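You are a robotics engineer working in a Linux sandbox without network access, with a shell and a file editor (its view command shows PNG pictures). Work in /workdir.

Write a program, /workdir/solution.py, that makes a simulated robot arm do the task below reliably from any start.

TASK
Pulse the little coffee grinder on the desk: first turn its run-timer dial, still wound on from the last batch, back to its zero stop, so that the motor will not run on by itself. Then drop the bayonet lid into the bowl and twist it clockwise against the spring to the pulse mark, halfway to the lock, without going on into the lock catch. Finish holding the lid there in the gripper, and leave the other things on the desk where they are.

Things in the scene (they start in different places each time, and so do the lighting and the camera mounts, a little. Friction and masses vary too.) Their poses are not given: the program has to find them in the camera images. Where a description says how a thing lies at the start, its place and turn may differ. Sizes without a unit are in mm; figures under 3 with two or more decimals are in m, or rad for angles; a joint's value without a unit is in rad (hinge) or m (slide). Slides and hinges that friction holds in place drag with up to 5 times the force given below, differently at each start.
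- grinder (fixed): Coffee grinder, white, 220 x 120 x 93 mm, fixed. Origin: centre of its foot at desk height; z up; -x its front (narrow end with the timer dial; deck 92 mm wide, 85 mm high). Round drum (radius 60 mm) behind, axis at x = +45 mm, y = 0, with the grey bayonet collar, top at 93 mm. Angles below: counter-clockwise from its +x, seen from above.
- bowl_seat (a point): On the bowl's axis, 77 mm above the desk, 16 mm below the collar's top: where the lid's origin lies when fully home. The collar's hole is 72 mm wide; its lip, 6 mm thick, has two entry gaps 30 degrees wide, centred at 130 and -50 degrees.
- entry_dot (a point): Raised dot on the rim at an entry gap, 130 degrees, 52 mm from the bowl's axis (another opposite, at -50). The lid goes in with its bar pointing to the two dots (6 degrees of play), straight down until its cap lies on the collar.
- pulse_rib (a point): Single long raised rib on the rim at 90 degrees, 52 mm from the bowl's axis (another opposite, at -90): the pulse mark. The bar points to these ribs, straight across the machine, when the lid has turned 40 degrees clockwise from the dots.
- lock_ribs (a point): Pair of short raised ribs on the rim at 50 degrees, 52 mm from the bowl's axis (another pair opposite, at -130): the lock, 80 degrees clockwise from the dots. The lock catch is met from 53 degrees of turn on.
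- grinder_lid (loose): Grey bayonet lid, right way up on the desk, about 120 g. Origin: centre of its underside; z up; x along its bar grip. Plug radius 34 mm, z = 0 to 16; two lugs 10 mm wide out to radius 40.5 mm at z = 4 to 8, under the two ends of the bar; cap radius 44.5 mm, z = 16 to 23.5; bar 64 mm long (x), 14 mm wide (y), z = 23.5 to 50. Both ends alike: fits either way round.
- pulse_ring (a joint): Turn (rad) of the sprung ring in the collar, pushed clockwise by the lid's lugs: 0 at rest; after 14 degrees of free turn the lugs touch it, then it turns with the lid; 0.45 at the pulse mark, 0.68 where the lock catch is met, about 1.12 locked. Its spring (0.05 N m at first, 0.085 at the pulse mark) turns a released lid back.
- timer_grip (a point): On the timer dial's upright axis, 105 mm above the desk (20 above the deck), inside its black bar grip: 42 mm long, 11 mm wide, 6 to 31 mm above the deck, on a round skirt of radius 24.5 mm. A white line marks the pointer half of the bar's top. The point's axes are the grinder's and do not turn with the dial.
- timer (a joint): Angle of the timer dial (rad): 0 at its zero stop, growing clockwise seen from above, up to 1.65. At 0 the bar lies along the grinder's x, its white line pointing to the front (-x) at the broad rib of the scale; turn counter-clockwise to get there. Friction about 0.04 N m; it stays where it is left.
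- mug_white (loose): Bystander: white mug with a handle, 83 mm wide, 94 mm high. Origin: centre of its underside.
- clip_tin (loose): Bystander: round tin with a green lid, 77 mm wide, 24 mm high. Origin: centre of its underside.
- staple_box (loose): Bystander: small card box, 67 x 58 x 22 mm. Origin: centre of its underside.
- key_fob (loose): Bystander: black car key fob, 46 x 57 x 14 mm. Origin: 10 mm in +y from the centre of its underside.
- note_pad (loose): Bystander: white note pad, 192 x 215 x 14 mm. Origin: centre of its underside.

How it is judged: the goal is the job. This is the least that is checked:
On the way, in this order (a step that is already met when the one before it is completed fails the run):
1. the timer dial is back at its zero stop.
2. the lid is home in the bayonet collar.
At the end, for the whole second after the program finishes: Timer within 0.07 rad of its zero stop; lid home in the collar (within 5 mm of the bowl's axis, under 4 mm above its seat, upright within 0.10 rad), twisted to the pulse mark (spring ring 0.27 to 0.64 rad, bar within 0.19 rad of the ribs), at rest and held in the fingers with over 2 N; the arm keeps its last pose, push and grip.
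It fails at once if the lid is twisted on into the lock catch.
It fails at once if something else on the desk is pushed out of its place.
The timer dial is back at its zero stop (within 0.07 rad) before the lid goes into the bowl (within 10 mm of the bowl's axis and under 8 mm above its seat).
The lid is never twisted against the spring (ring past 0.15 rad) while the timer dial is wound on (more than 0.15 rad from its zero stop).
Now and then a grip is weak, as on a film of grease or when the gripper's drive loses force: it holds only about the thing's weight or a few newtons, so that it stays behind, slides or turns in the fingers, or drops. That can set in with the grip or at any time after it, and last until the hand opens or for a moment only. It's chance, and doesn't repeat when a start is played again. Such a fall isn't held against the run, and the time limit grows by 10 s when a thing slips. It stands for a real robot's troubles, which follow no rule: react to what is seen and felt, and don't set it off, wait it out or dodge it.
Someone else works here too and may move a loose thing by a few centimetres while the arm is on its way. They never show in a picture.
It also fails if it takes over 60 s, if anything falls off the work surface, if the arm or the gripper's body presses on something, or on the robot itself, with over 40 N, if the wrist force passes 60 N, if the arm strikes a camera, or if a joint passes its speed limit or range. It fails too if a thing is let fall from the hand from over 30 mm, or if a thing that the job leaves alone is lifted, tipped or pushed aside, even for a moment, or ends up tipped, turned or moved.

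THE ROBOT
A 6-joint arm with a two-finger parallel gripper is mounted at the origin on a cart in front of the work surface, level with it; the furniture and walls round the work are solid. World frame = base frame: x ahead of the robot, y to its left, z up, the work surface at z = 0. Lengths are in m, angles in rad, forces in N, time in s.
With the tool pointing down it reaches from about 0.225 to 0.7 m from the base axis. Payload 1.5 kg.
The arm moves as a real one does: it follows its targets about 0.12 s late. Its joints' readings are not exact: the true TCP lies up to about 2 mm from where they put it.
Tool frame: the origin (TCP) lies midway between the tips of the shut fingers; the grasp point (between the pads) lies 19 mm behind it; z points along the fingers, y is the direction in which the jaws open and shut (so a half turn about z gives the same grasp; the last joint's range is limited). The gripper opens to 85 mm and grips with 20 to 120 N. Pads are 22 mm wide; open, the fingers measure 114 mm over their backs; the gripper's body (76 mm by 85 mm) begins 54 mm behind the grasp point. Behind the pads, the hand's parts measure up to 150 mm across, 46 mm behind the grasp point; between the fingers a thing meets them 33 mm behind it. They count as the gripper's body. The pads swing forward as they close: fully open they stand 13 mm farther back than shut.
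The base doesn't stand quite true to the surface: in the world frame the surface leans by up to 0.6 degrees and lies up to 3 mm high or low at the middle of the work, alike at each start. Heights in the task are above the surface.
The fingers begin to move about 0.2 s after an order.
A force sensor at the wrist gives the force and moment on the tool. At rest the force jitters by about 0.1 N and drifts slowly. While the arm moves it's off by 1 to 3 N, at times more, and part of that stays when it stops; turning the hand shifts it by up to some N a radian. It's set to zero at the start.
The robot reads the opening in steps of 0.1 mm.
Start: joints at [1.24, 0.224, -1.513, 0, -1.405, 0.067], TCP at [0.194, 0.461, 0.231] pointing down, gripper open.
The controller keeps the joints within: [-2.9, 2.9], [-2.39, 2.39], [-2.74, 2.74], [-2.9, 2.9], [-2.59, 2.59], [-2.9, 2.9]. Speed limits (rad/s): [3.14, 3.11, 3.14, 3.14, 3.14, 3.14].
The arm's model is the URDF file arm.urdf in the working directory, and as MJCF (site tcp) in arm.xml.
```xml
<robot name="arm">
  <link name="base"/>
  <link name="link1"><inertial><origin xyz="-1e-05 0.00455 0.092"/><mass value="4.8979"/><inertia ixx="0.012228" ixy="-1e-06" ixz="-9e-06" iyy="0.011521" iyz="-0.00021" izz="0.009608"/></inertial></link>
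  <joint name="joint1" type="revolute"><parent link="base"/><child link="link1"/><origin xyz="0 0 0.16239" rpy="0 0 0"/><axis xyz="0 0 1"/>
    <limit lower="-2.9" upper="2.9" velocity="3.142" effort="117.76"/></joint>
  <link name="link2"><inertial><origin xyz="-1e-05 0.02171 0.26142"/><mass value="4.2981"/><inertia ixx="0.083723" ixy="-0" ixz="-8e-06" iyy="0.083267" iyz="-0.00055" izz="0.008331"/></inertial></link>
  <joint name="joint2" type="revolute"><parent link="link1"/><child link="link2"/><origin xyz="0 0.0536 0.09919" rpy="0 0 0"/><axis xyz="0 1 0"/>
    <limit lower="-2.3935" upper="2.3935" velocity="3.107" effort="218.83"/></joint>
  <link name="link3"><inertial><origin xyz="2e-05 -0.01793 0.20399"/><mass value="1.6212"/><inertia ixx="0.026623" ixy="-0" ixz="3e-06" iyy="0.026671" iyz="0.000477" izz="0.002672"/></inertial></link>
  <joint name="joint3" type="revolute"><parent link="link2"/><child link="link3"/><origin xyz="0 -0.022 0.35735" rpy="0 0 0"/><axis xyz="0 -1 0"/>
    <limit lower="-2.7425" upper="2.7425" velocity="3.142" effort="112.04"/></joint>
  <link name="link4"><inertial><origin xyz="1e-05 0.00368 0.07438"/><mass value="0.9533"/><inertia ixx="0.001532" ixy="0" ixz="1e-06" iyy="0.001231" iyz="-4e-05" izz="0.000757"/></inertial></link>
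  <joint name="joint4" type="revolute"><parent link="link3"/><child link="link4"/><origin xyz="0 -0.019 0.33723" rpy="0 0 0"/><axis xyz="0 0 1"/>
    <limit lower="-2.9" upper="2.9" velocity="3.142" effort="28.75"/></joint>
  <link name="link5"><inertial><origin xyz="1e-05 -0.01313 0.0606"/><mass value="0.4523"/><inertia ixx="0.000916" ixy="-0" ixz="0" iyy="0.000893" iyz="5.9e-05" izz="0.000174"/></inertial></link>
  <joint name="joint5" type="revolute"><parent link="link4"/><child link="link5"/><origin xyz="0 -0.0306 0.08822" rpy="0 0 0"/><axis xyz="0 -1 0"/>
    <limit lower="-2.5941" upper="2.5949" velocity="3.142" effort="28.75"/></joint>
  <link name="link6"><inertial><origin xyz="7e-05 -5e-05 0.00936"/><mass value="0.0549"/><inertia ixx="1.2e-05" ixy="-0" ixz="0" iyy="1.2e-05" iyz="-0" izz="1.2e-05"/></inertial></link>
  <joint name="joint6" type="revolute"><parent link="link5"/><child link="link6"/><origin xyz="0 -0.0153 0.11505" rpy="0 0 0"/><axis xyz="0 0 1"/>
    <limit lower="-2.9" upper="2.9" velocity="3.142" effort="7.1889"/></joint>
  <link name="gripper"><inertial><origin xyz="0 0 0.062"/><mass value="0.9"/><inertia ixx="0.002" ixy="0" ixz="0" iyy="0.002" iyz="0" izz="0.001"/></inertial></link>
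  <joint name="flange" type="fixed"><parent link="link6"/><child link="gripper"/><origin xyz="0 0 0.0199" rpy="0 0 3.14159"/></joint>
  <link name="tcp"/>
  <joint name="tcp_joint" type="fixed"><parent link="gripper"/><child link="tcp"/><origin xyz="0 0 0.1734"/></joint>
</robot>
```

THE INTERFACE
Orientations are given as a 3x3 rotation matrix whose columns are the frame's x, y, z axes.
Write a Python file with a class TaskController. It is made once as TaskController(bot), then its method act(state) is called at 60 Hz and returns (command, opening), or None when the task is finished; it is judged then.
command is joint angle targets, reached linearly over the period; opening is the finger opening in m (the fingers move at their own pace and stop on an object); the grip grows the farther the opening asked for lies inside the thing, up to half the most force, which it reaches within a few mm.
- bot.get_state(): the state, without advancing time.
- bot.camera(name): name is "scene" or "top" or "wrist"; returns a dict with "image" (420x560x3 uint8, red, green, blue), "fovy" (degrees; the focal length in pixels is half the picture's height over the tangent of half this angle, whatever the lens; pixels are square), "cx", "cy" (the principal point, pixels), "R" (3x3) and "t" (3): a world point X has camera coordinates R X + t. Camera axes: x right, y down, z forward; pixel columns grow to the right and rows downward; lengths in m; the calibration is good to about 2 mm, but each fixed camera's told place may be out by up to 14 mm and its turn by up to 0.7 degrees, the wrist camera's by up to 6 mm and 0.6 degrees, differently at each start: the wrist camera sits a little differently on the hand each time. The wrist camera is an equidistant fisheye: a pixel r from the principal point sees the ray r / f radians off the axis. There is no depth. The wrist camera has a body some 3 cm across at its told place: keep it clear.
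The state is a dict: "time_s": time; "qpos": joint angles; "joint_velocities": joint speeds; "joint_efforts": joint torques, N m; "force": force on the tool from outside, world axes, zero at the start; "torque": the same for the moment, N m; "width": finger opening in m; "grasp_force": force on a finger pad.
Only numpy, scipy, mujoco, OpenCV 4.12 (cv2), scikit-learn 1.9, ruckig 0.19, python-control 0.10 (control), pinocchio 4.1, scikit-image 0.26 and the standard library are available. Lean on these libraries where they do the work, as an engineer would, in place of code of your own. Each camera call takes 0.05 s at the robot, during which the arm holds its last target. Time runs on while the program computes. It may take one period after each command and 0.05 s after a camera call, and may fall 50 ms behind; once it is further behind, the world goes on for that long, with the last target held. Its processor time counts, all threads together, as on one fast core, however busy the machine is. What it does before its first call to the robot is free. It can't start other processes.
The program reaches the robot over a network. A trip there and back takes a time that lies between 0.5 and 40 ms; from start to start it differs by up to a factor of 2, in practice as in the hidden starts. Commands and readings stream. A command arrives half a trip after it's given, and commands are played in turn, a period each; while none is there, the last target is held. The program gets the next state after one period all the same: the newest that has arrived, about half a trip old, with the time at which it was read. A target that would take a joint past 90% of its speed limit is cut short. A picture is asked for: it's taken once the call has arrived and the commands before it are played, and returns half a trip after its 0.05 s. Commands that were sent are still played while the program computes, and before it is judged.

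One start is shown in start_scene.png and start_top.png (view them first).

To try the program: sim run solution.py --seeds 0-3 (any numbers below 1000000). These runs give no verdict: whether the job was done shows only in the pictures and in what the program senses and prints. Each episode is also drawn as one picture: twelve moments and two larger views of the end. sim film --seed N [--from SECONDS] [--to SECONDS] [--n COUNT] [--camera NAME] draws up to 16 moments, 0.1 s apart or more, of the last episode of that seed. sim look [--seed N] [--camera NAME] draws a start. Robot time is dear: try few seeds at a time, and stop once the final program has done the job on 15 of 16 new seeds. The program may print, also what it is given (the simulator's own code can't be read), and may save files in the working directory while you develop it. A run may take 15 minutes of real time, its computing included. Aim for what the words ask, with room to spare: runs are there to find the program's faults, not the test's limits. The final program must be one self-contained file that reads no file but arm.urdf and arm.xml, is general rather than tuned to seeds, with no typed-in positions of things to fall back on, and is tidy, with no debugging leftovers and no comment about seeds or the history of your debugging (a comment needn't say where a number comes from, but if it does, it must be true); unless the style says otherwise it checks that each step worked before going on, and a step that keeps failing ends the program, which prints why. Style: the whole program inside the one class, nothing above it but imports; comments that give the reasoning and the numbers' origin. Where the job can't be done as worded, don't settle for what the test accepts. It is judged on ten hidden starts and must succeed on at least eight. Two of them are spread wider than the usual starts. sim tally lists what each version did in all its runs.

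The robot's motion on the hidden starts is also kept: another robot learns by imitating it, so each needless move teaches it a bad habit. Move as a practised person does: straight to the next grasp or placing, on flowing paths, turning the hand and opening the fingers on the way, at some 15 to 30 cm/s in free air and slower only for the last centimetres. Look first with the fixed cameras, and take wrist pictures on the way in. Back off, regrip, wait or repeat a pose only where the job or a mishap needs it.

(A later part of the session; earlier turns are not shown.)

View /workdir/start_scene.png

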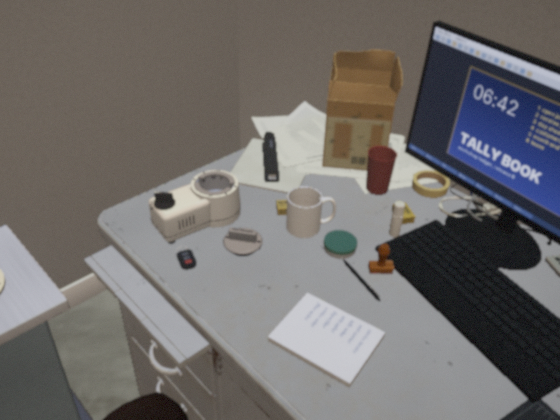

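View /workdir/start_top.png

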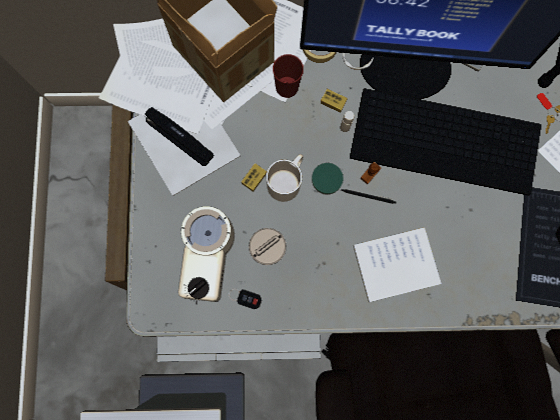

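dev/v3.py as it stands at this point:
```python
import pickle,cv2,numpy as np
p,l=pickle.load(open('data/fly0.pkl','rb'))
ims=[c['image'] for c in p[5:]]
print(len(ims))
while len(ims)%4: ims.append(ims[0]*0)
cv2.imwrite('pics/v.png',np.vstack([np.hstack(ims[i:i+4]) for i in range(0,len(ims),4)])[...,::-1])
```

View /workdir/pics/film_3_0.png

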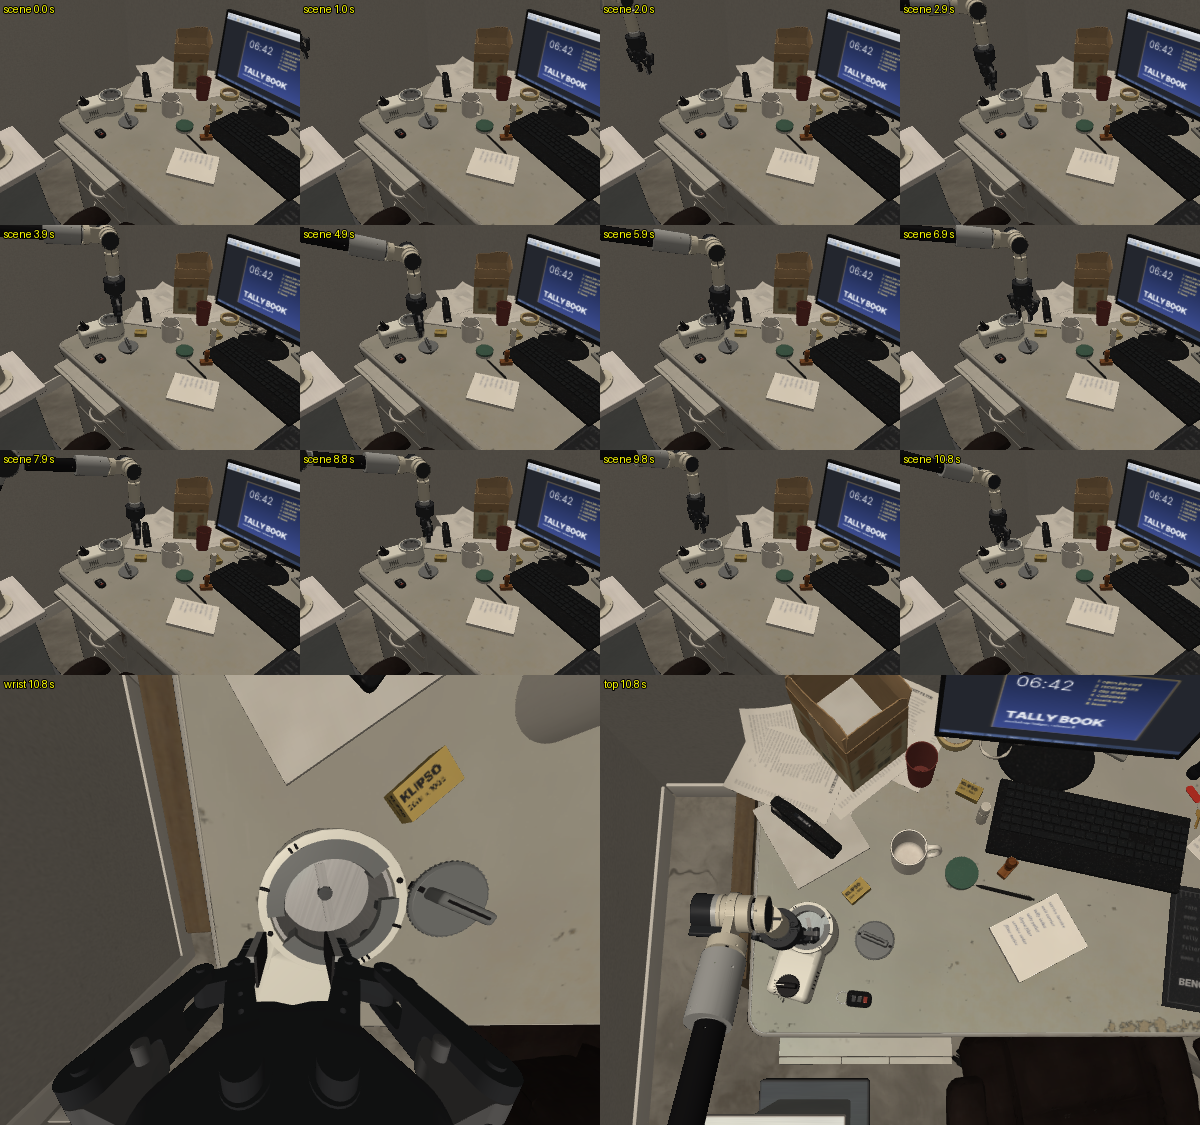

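```bash
cd /workdir; sim run dev/fly.py --seeds 1; python dev/v3.py
```

View /workdir/pics/v.png

```text
seed 1: ran (12.56 s)
  peaks (forces smoothed over 0.04 s; joint_speed as a share of its limit): {'wrist_N': 1.75, 'joint_speed': 0.48}
  printed:
    [0.1936034  0.46070632 0.23071178] [[ 3.87411484e-01  9.21906776e-01 -4.89227754e-04]
     [ 9.21906063e-01 -3.87411793e-01 -1.14602304e-03]
     [-1.24605901e-03 -7.03954546e-06 -9.99999224e-01]]
seed 1 drawn, picture: /workdir/pics/film_4_1.png
1 run
18
```

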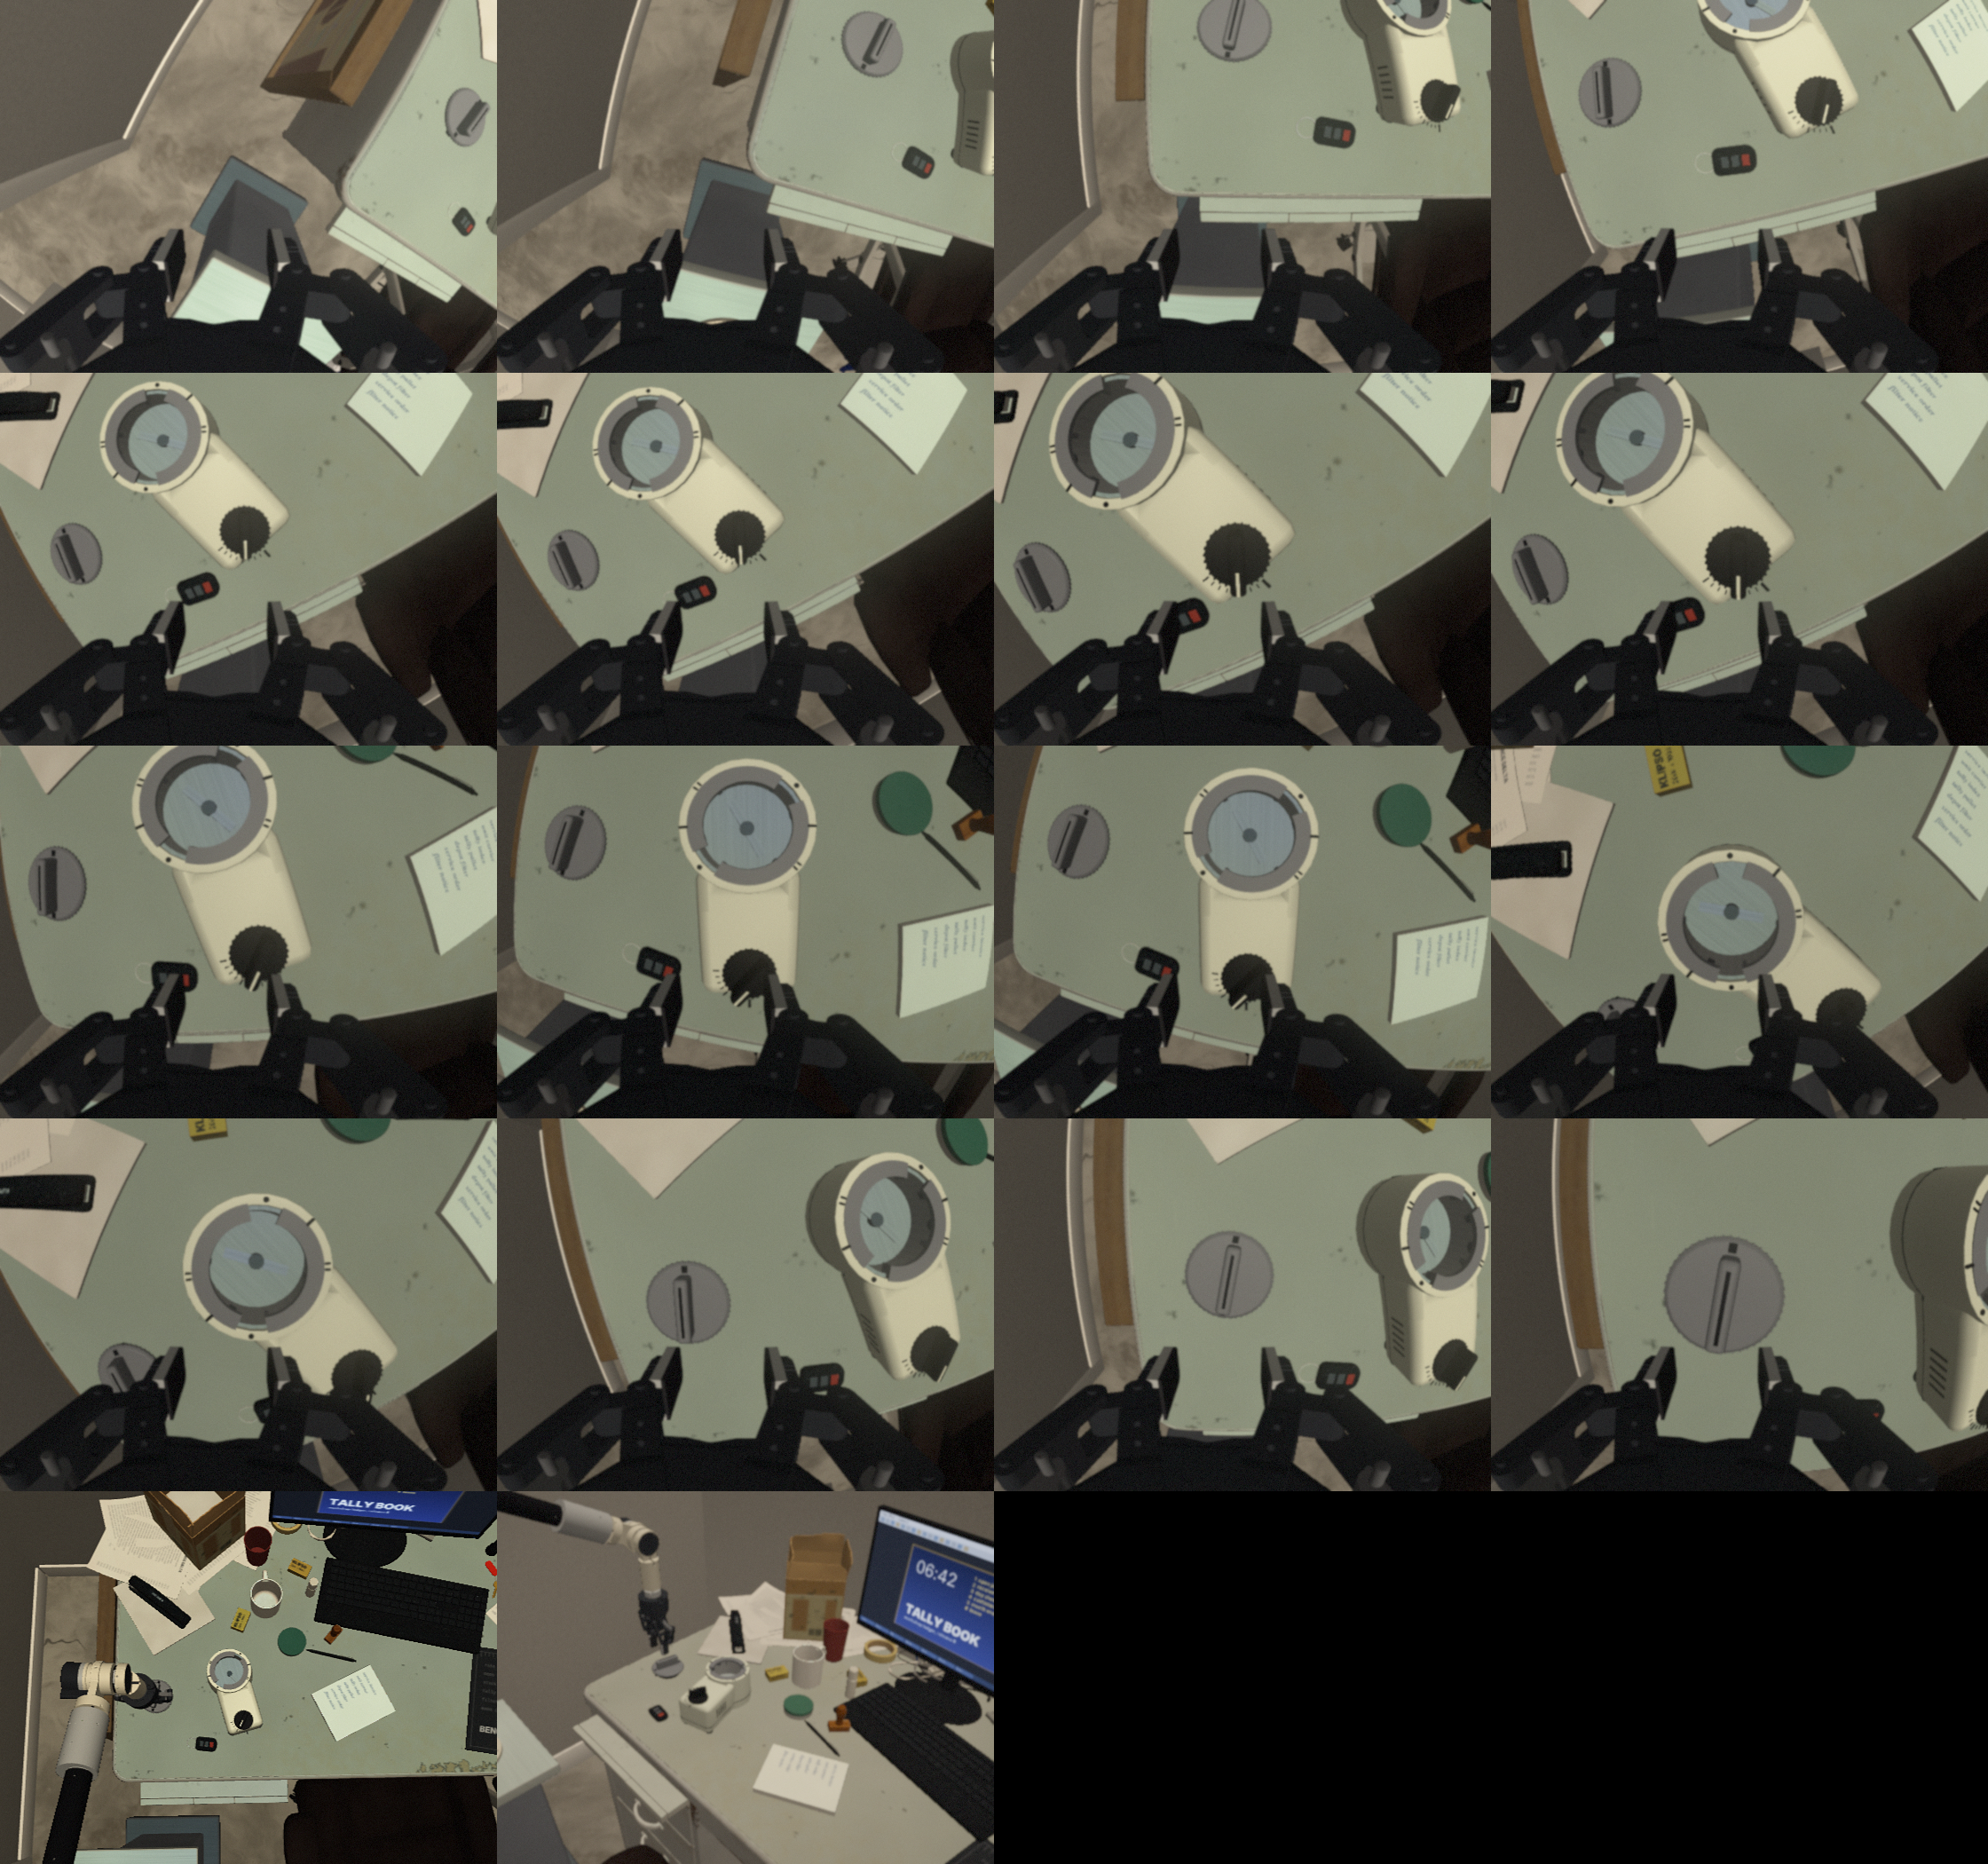

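```bash
cd /workdir; cat > dev/u.py <<'E'
import numpy as np,cv2
def proj(c,P,fish):
    f=210/np.tan(np.radians(c['fovy']/2)); p=P@c['R'].T+c['t']
    if fish:
        r=np.hypot(p[...,0],p[...,1]); k=f*np.arctan2(r,p[...,2])/r
    else: k=f/p[...,2]
    return np.stack([c['cx']+k*p[...,0],c['cy']+k*p[...,1]],-1)
def rect(c,ctr,z,half,res,fish=True):
    n=int(2*half/res); o=half-np.arange(n)*res
    X,Y=np.meshgrid(ctr[0]+o,ctr[1]+o,indexing='ij')
    uv=proj(c,np.stack([X,Y,np.full_like(X,z)],-1),fish).astype('f4')
    return cv2.remap(c['image'],uv,None,cv2.INTER_CUBIC)
E
cat > dev/v4.py <<'E'
import pickle,cv2,numpy as np,sys
sys.path.insert(0,'dev'); from u import *
p,l=pickle.load(open('data/fly0.pkl','rb')); W=p[5:]
for c in p: print(c['name'],round(c['st']['time_s'],3),round(c['st2']['time_s'],3),(-c['R'].T@c['t']).round(4))
a=[rect(W[i],(.579,-.231),.093,.075,.00025) for i in (7,10,12)]
b=[rect(W[i],(.454,-.265),.091,.0375,.000125) for i in (5,7,8)]
c=[rect(W[i],(.517,-.05),.0235,.06,.0002) for i in (10,14,15)]
cv2.imwrite('pics/v.png',np.vstack([np.hstack(x) for x in (a,b,c)])[...,::-1])
E
python dev/v4.py
```

View /workdir/pics/v.png

```text
top 0.0 0.058 [ 0.3337 -0.2734  1.369 ]
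scene 0.0 0.108 [-0.0795 -1.0191  0.8446]
wrist 0.0 0.167 [0.2276 0.5267 0.3738]
wrist 0.583 0.642 [0.2494 0.5024 0.3723]
wrist 1.058 1.117 [0.3051 0.3758 0.3716]
wrist 1.533 1.6 [0.3577 0.2357 0.3711]
wrist 2.017 2.075 [0.4037 0.0917 0.37  ]
wrist 2.492 2.558 [ 0.4427 -0.0524  0.3672]
wrist 2.975 3.033 [ 0.4803 -0.1955  0.3667]
wrist 3.45 3.508 [ 0.5119 -0.2996  0.365 ]
wrist 3.892 3.958 [ 0.5157 -0.3052  0.3636]
wrist 5.075 5.133 [ 0.5162 -0.3055  0.2934]
wrist 5.467 5.533 [ 0.5217 -0.3016  0.2962]
wrist 5.867 5.925 [ 0.5497 -0.2697  0.3123]
wrist 6.258 6.317 [ 0.5674 -0.2406  0.3278]
wrist 6.7 6.758 [ 0.5719 -0.2341  0.3328]
wrist 8.208 8.267 [ 0.6367 -0.2774  0.3026]
wrist 8.683 8.75 [ 0.6291 -0.2504  0.3014]
wrist 9.167 9.225 [ 0.61   -0.118   0.3026]
wrist 9.875 9.933 [ 0.591  -0.0562  0.303 ]
wrist 11.083 11.142 [ 0.591  -0.0556  0.2239]
top 11.083 11.2 [ 0.3337 -0.2734  1.369 ]
scene 11.083 11.258 [-0.0795 -1.0191  0.8446]
```

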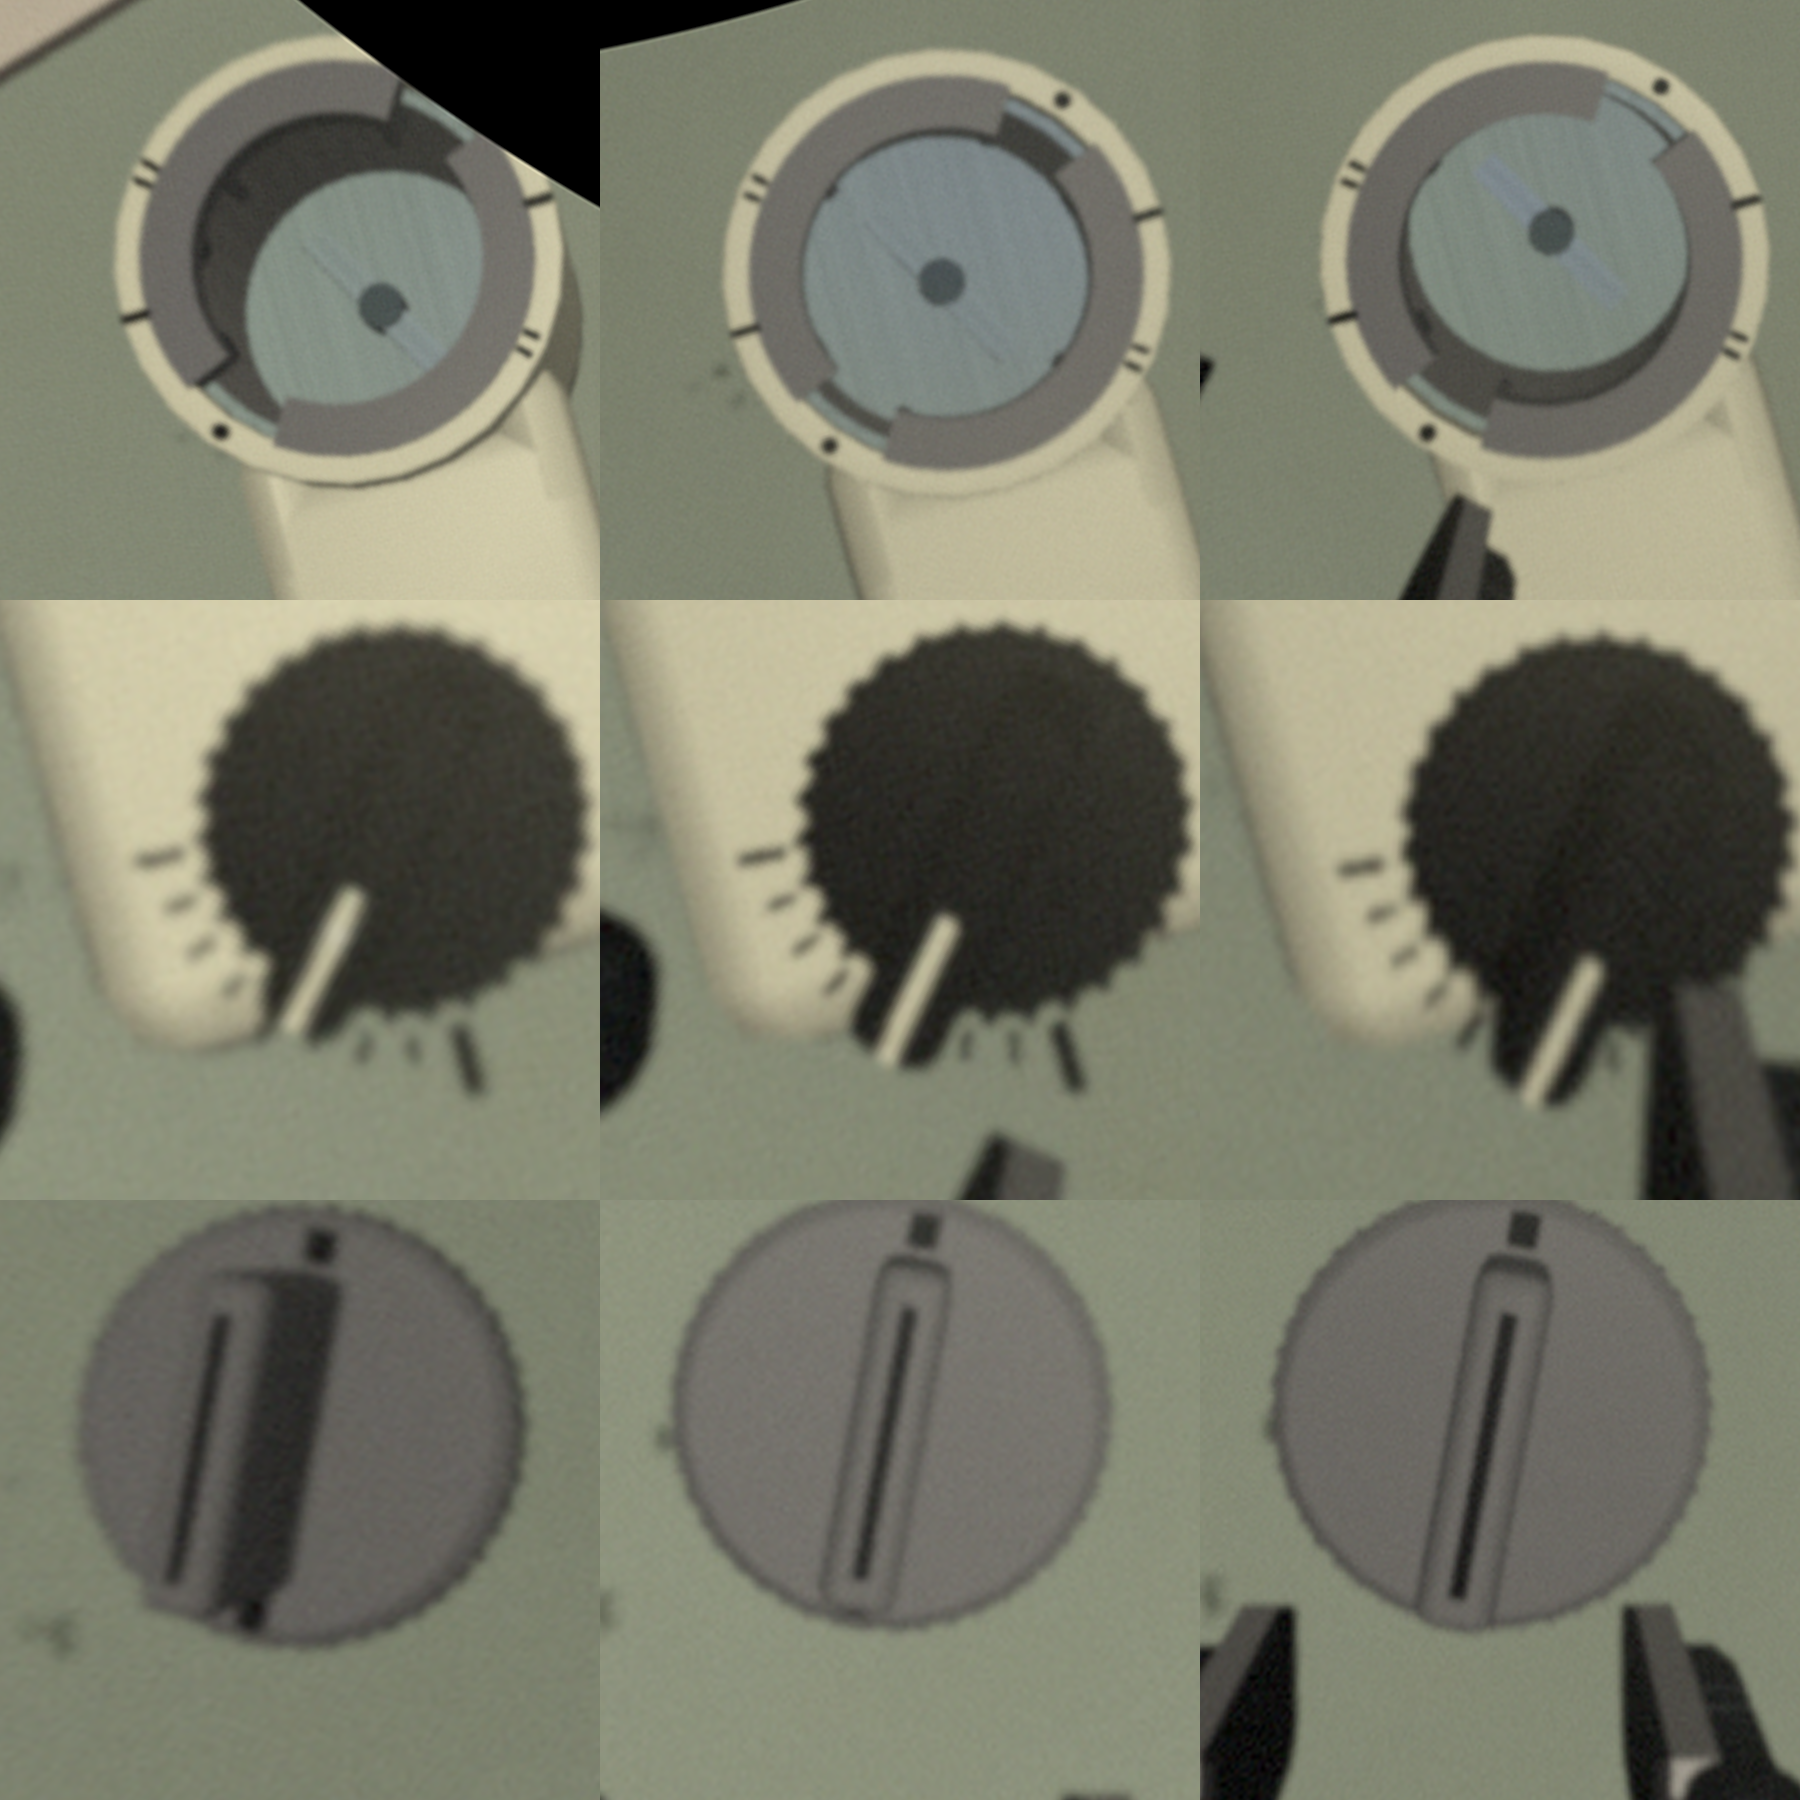

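```bash
cd /workdir; cat > dev/ba.py <<'E'
import pickle,cv2,numpy as np,sys
sys.path.insert(0,'dev'); from u import *
from scipy.spatial.transform import Rotation as Ro
from scipy.optimize import least_squares
p,l=pickle.load(open('data/fly0.pkl','rb')); W=p[5:21]
names=dict(mx=0,my=0,mz=0,rx=0,ry=0,rz=0,gx=580,gy=-242,gz=0,gyaw=15,tim=42,lx=538,ly=-50,lz=0,lyaw=-10,Rc=49,D=130,Dy=0,Rs=24.3,zs=90.5,rd=2,zd=94,w0=2,w1=20,ww=1.3,zw=116,g1=24,gw=1.1,s0=35,s1=41,sw=2.6,Rl=44.3,zl=22,f=0,tx=0,ty=0,Rd=52)
keys=list(names); x0=np.array([float(names[k]) for k in keys])
def circ(c,r,z,a): n=np.c_[np.cos(a),np.sin(a),0*a]; return np.array([c[0],c[1],z])+r*n,n
def box(x0,x1,w,z,n,sg):
    xs=x0+(x1-x0)*(np.arange(n)+1)/(n+1)
    P=[(x,s*w,z) for x in xs for s in(1,-1)]+[(x0,0,z),(x1,0,z)]*2; N=[(0,s,0) for x in xs for s in(1,-1)]+[(-1,0,0),(1,0,0)]*2
    return np.array(P,float),sg*np.array(N,float)
def rz(a): return Ro.from_euler('z',a,degrees=True).as_matrix()
def model(x,cam):
    d=dict(zip(keys,x)); out=[]
    T=Ro.from_rotvec(np.radians([d['tx'],d['ty'],0])).as_matrix()
    G=T@rz(d['gyaw']); g=np.array([d['gx'],d['gy'],d['gz']])
    a=np.radians(np.r_[np.arange(-28,110,5),np.arange(152,290,5)])
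    parts=[circ((0,0),d['Rc'],93,a)]
    for k in (130,-50): parts.append(circ(d['Rd']*rz(k)[:2,0],d['rd'],d['zd'],np.arange(8)*np.pi/4))
    P,N=circ((-d['D'],d['Dy']),d['Rs'],d['zs'],np.radians(np.arange(0,360,7.5)))
    P[(N@G.T)@(cam-g-G@[-d['D'],0,0])>d['Rs'],2]=85.5; parts.append((P,N))
    P,N=box(d['w0'],d['w1'],d['ww'],d['zw'],6,-1); R=rz(180-d['tim']); parts.append((P@R.T+[-d['D'],d['Dy'],0],N@R.T))
    out=[(P@G.T+g,N@G.T) for P,N in parts]
    G=T@rz(d['lyaw']); g=np.array([d['lx'],d['ly'],d['lz']])
    P,N=circ((0,0),d['Rl'],d['zl'],np.radians(np.arange(0,360,7.5)))
    P[(N@G.T)@(cam-g)>d['Rl'],2]=16
    parts=[box(-d['g1'],d['g1'],d['gw'],50,10,1),box(d['s0'],d['s1'],d['sw'],24,2,1),box(-d['s1'],-d['s0'],d['sw'],24,2,1),(P,N)]
    out+=[(P@G.T+g,N@G.T) for P,N in parts]
    return np.vstack([o[0] for o in out])/1e3,np.vstack([o[1] for o in out]),np.concatenate([np.full(len(o[0]),i) for i,o in enumerate(out)])
def camera(c,x,dx=np.zeros(3)):
    R=Ro.from_rotvec(np.radians(x[3:6])).as_matrix(); c=dict(c); c['t']=R@(c['t']+c['R']@dx/1e3)+x[:3]/1e3; c['R']=R@c['R']; c['fovy']*=1+x[keys.index('f')]/100; return c
def pr(c,x,dx=np.zeros(3)):
    k=camera(c,x,dx); P,N,I=model(x,-c['R'].T@c['t']*1e3); uv=proj(k,P,1)
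    t=proj(k,P+1e-4*np.cross([0,0,1],N),1)-uv; n=np.c_[t[:,1],-t[:,0]]; n/=np.linalg.norm(n,axis=1)[:,None]
    n*=np.sign(np.sum(n*(proj(k,P+1e-4*N,1)-uv),1))[:,None]
    return uv,n,I
def edges(c,x,rng,dx=np.zeros(3)):
    uv,n,I=pr(c,x,dx); g=cv2.GaussianBlur(c['image'].astype('f4').mean(2),(0,0),.6)
    s=np.arange(-rng-.5,rng+.6,.5); S=(uv[:,None]+s[None,:,None]*n[:,None]).astype('f4')
    v=cv2.remap(g,S,None,cv2.INTER_CUBIC,borderValue=np.nan); d=np.nan_to_num(v[:,2:]-v[:,:-2]); k=d.argmax(1); r=np.arange(len(k)); ok=(k>0)&(k<d.shape[1]-1)&(d[r,k]>4)&np.isfinite(v).all(1)
    k=k.clip(1,d.shape[1]-2); a,b,e=d[r,k-1],d[r,k],d[r,k+1]; o=s[k+1]+.25*(a-e)/(a-2*b+e-1e-6)
    return uv+o[:,None]*n,n,ok&(uv[:,1]<262),I
if __name__=='__main__':
  use=[7,8,11,12,14,15,4,5,6,9,10,13,3,2]
  sig=dict(mx=4,my=4,mz=4,rx=.4,ry=.4,rz=.4,gz=3,lz=3,zs=1,zd=.5,zw=.3,zl=1,f=1,tx=.4,ty=.4,Rd=.05)
  S=np.array([sig.get(k,20) for k in keys]); x0[6:8]=(588,-242); x0[11:13]=(530,-52); x=x0.copy(); dX=np.zeros((16,3)); nx=len(x)
  for it,rng in enumerate((14,10,6,4,3,3,2.5,2.5)):
    U=use[:6] if it<3 else use
    E={i:edges(W[i],x,rng if it!=3 else 6,dX[i]) for i in U}
    S2=S.copy()
    if it<3: S2[15:]=.01
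    def res(z,split=False):
        x=z[:nx]; D=z[nx:].reshape(-1,3); r=[]
        for i,dx in zip(U,D):
            uv,_,_=pr(W[i],x,dx); e,n,ok,I=E[i]; r.append(np.sum((uv-e)*n,1)[ok]/.3)
        if split: return r
        return np.concatenate(r+[(x-x0)/S2*.5]+[d/(.3 if i in (7,8,11,12,14,15) else 3) for i,d in zip(U,D)])
    z=least_squares(res,np.r_[x,dX[U].ravel()],loss='cauchy' if it>1 else 'soft_l1',max_nfev=12).x; x=z[:nx]; dX[U]=z[nx:].reshape(-1,3)
  print({k:round(float(v),2) for k,v in zip(keys,x)})
  for i,r in sorted(zip(U,res(z,1)),key=lambda a:a[0]):
    I=E[i][3][E[i][2]]; print(i,dX[i].round(2),[round(float(np.median(abs(r[I==k])))*.3,2) if (I==k).any() else None for k in range(9)])
  ims=[]
  for i in (5,8,11,15):
    im=cv2.resize(W[i]['image'][:300,60:460],None,fx=2.5,fy=2.5,interpolation=cv2.INTER_CUBIC)
    for u in pr(W[i],x,dX[i])[0]: cv2.circle(im,tuple((((u-[60,0]+.5)*2.5-.5)*16).astype(int)),16,(255,0,0),-1,8,4)
    ims.append(im)
  cv2.imwrite('pics/v.png',np.vstack([np.hstack(ims[:2]),np.hstack(ims[2:])])[...,::-1])
E
time OMP_NUM_THREADS=1 python dev/ba.py
```

View /workdir/pics/v.png

```text
{'mx': -3.51, 'my': 1.98, 'mz': 0.93, 'rx': -0.25, 'ry': -0.03, 'rz': -0.56, 'gx': 589.94, 'gy': -247.73, 'gz': 0.98, 'gyaw': 15.51, 'tim': 41.19, 'lx': 537.33, 'ly': -51.91, 'lz': -1.19, 'lyaw': -11.11, 'Rc': 49.13, 'D': 130.36, 'Dy': -0.12, 'Rs': 24.01, 'zs': 88.88, 'rd': 1.79, 'zd': 93.02, 'w0': 2.83, 'w1': 20.01, 'ww': 1.38, 'zw': 116.41, 'g1': 24.9, 'gw': 1.51, 's0': 34.17, 's1': 40.32, 'sw': 2.8, 'Rl': 44.58, 'zl': 20.05, 'f': -0.39, 'tx': -0.71, 'ty': -0.01, 'Rd': 51.73}
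2 [ 0.3  -0.59 -0.62] [0.2, 0.06, None, 0.21, 0.15, 0.08, None, 0.09, 0.18]
3 [ 0.14 -0.07 -0.54] [0.17, 0.11, None, 0.31, 0.09, 0.08, 0.13, 0.29, 0.16]
4 [ 0.09  0.13 -0.85] [0.15, 0.14, 0.1, 0.25, 0.08, 0.23, 0.15, 0.4, 0.13]
5 [ 0.07  0.1  -0.8 ] [0.11, 0.08, 0.28, 0.31, 0.1, 0.23, 0.26, 0.52, 0.1]
6 [ 0.11  0.28 -0.09] [0.11, 0.13, None, 0.42, 0.14, 0.27, 0.32, 0.38, 0.21]
7 [ 0.12  0.39 -0.18] [0.15, 0.2, None, 0.4, 0.1, 0.29, 0.29, 0.38, 0.16]
8 [ 0.04  0.68 -0.21] [0.08, 0.1, None, 0.35, 0.18, 0.14, 0.31, 0.38, 0.18]
9 [-0.26  0.86 -0.27] [0.13, 0.16, 0.07, 0.26, None, 0.1, 0.15, 0.37, 0.18]
10 [-0.27  0.79 -0.21] [0.12, 0.05, 0.06, 0.21, None, 0.09, 0.11, 0.17, 0.17]
11 [-0.06 -0.05  0.08] [0.1, None, 0.13, None, None, None, None, None, None]
12 [-0.03 -0.07  0.12] [0.1, 0.03, 0.17, 0.13, None, None, 0.08, None, 0.24]
13 [-0.   -0.23  0.21] [0.09, 0.22, 0.15, 0.17, None, 0.15, 0.08, 0.92, 0.15]
14 [-0.06 -0.29 -0.02] [0.09, 0.11, 0.13, 0.17, None, 0.26, 0.18, None, 0.17]
15 [ 0.   -0.    0.34] [0.05, 0.3, None, None, None, 0.28, 0.39, 1.85, 0.22]

real	0m21.534s
user	0m21.422s
sys	0m0.064s
```

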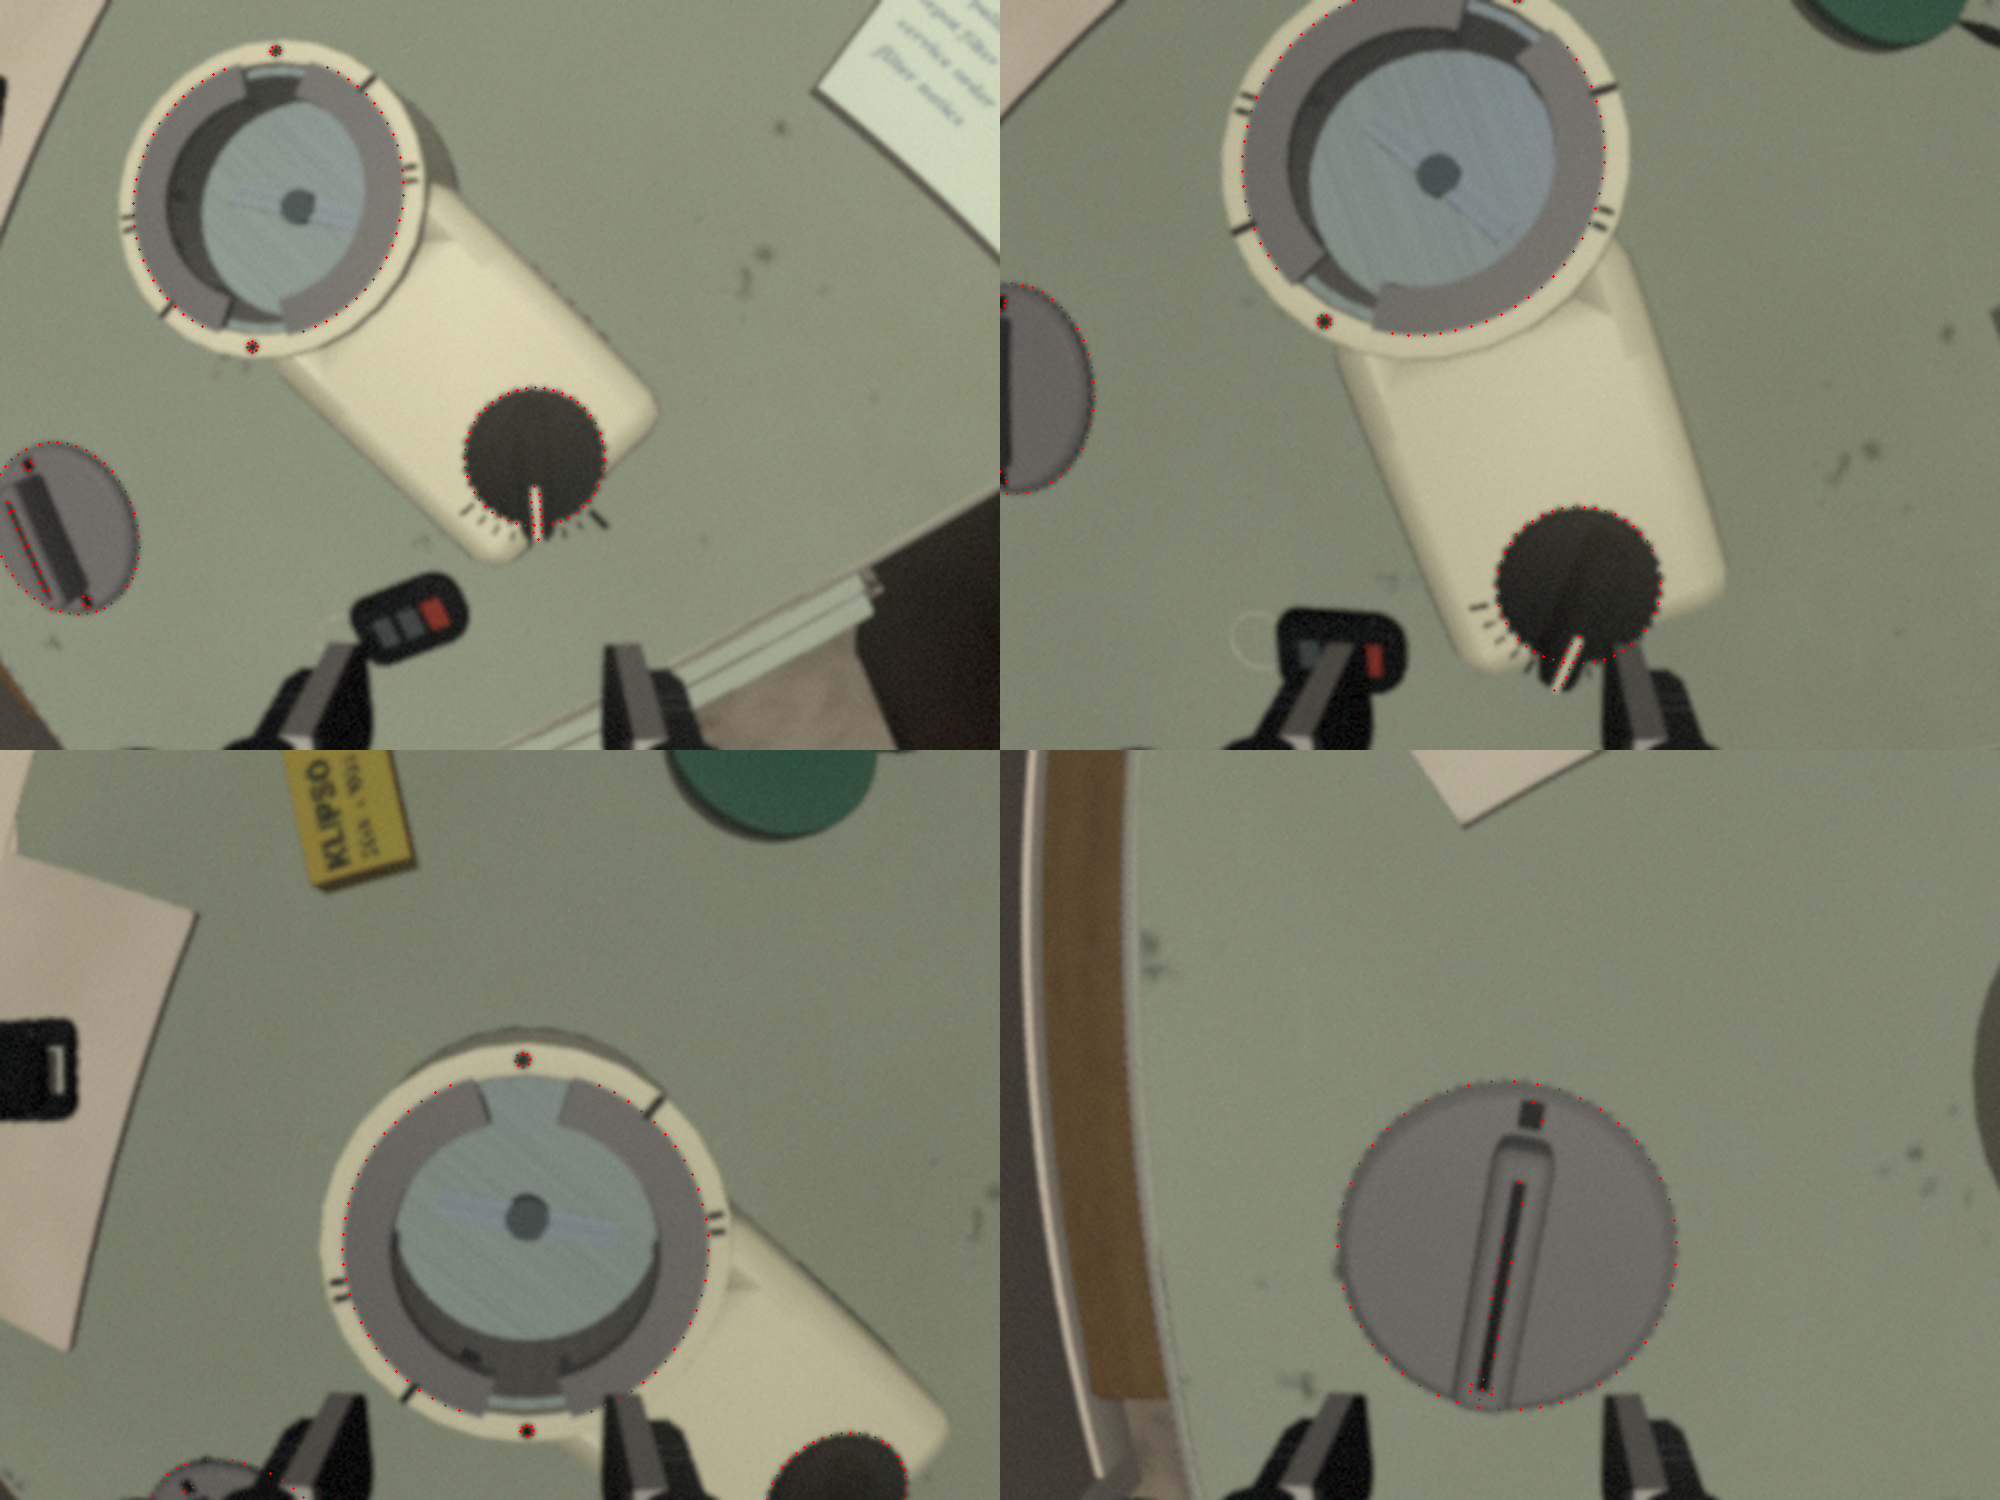

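```bash
cd /workdir; cat > dev/lag.py <<'E'
import pickle,numpy as np,matplotlib; matplotlib.use('Agg'); import matplotlib.pyplot as plt
p,l=pickle.load(open('data/fly0.pkl','rb'))
t=np.array([s['time_s'] for s,_ in l]); g=lambda k:np.array([s[k] for s,_ in l]); c=np.array([r[0] for _,r in l])
f,a=plt.subplots(5,1,figsize=(16,14),sharex=True)
a[0].plot(t,g('joint_velocities')[:,0],'.-'); a[0].plot(t[1:],np.diff(c[:,0])*60)
a[1].plot(t,(c-g('qpos'))); a[2].plot(t,g('force')); a[3].plot(t,g('torque')); a[4].plot(t,g('width'))
for x in a:x.grid()
plt.tight_layout();plt.savefig('pics/v.png')
E
python dev/lag.py
```

View /workdir/pics/v.png

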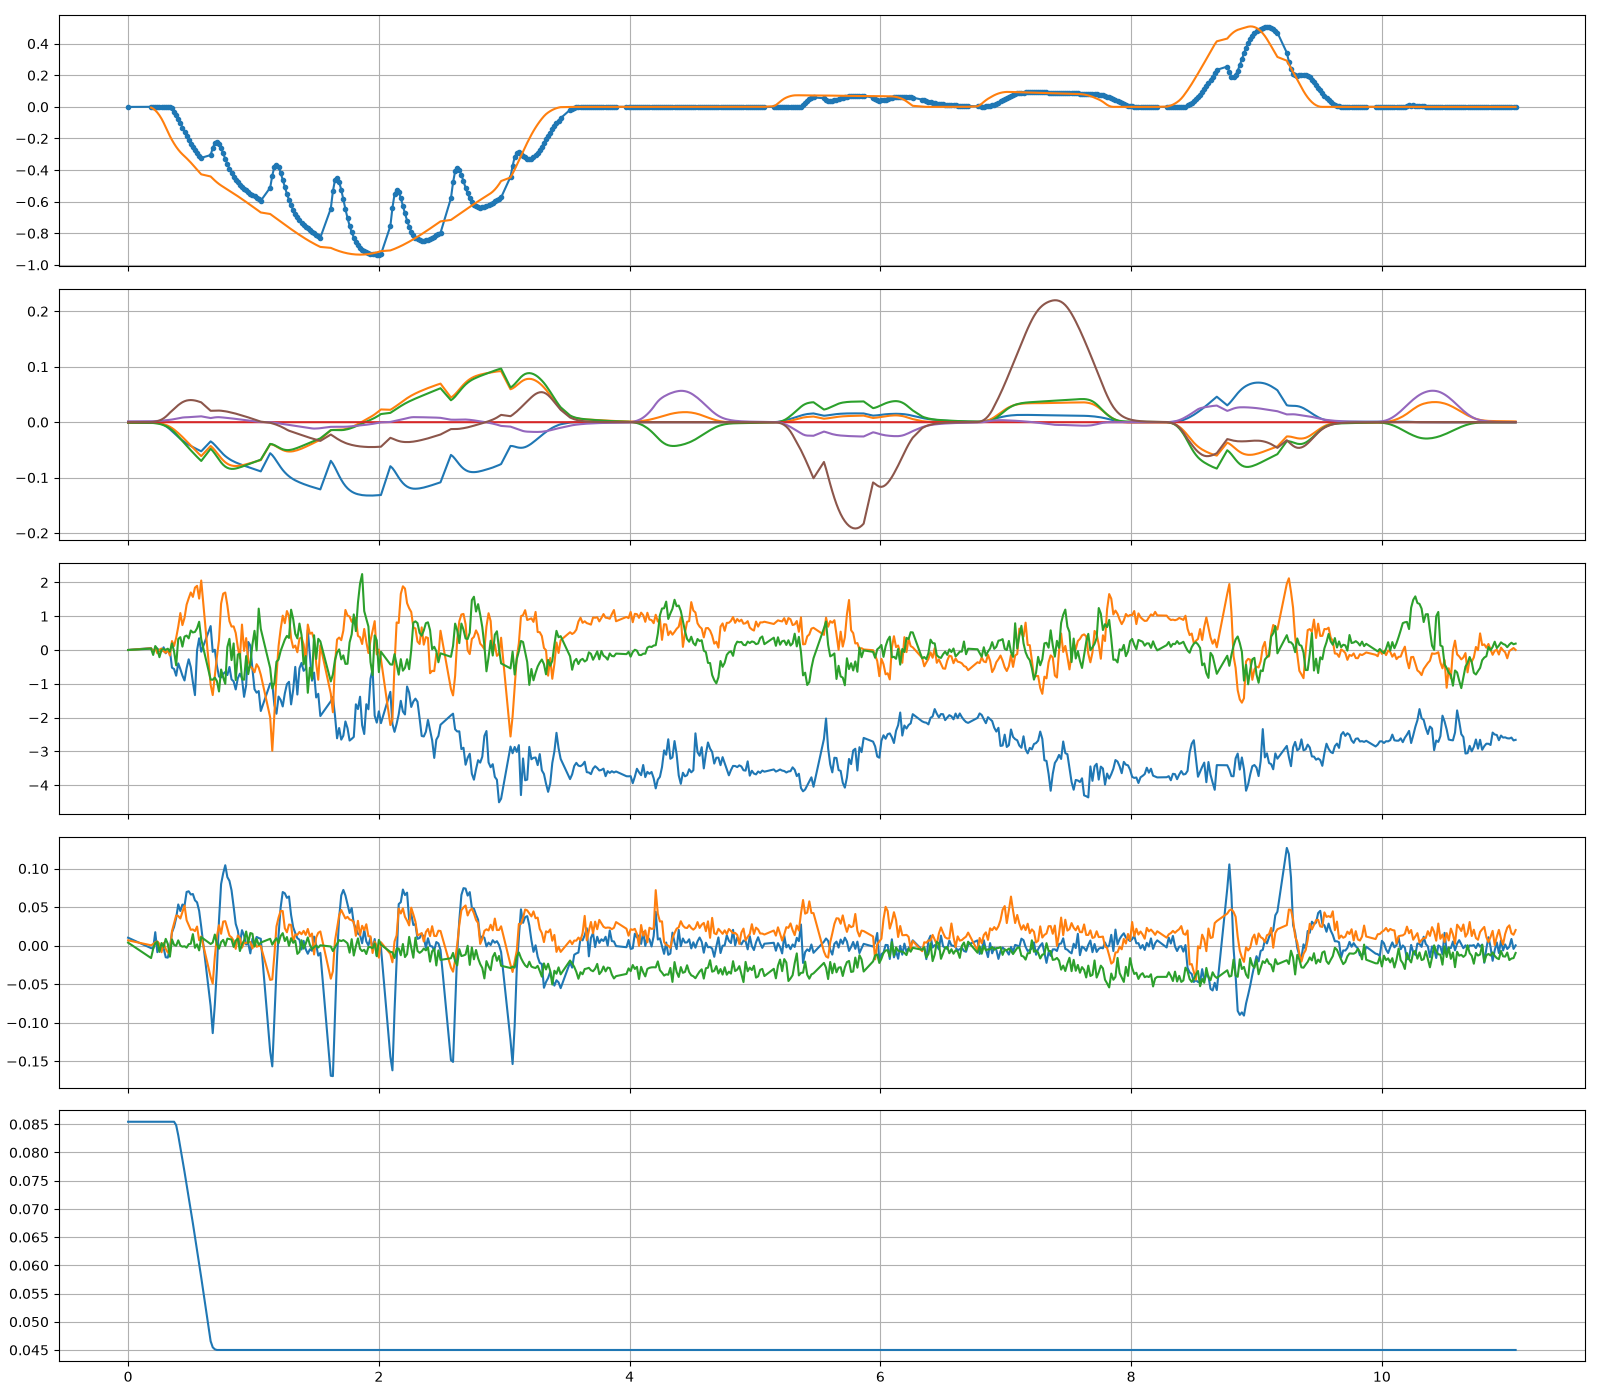

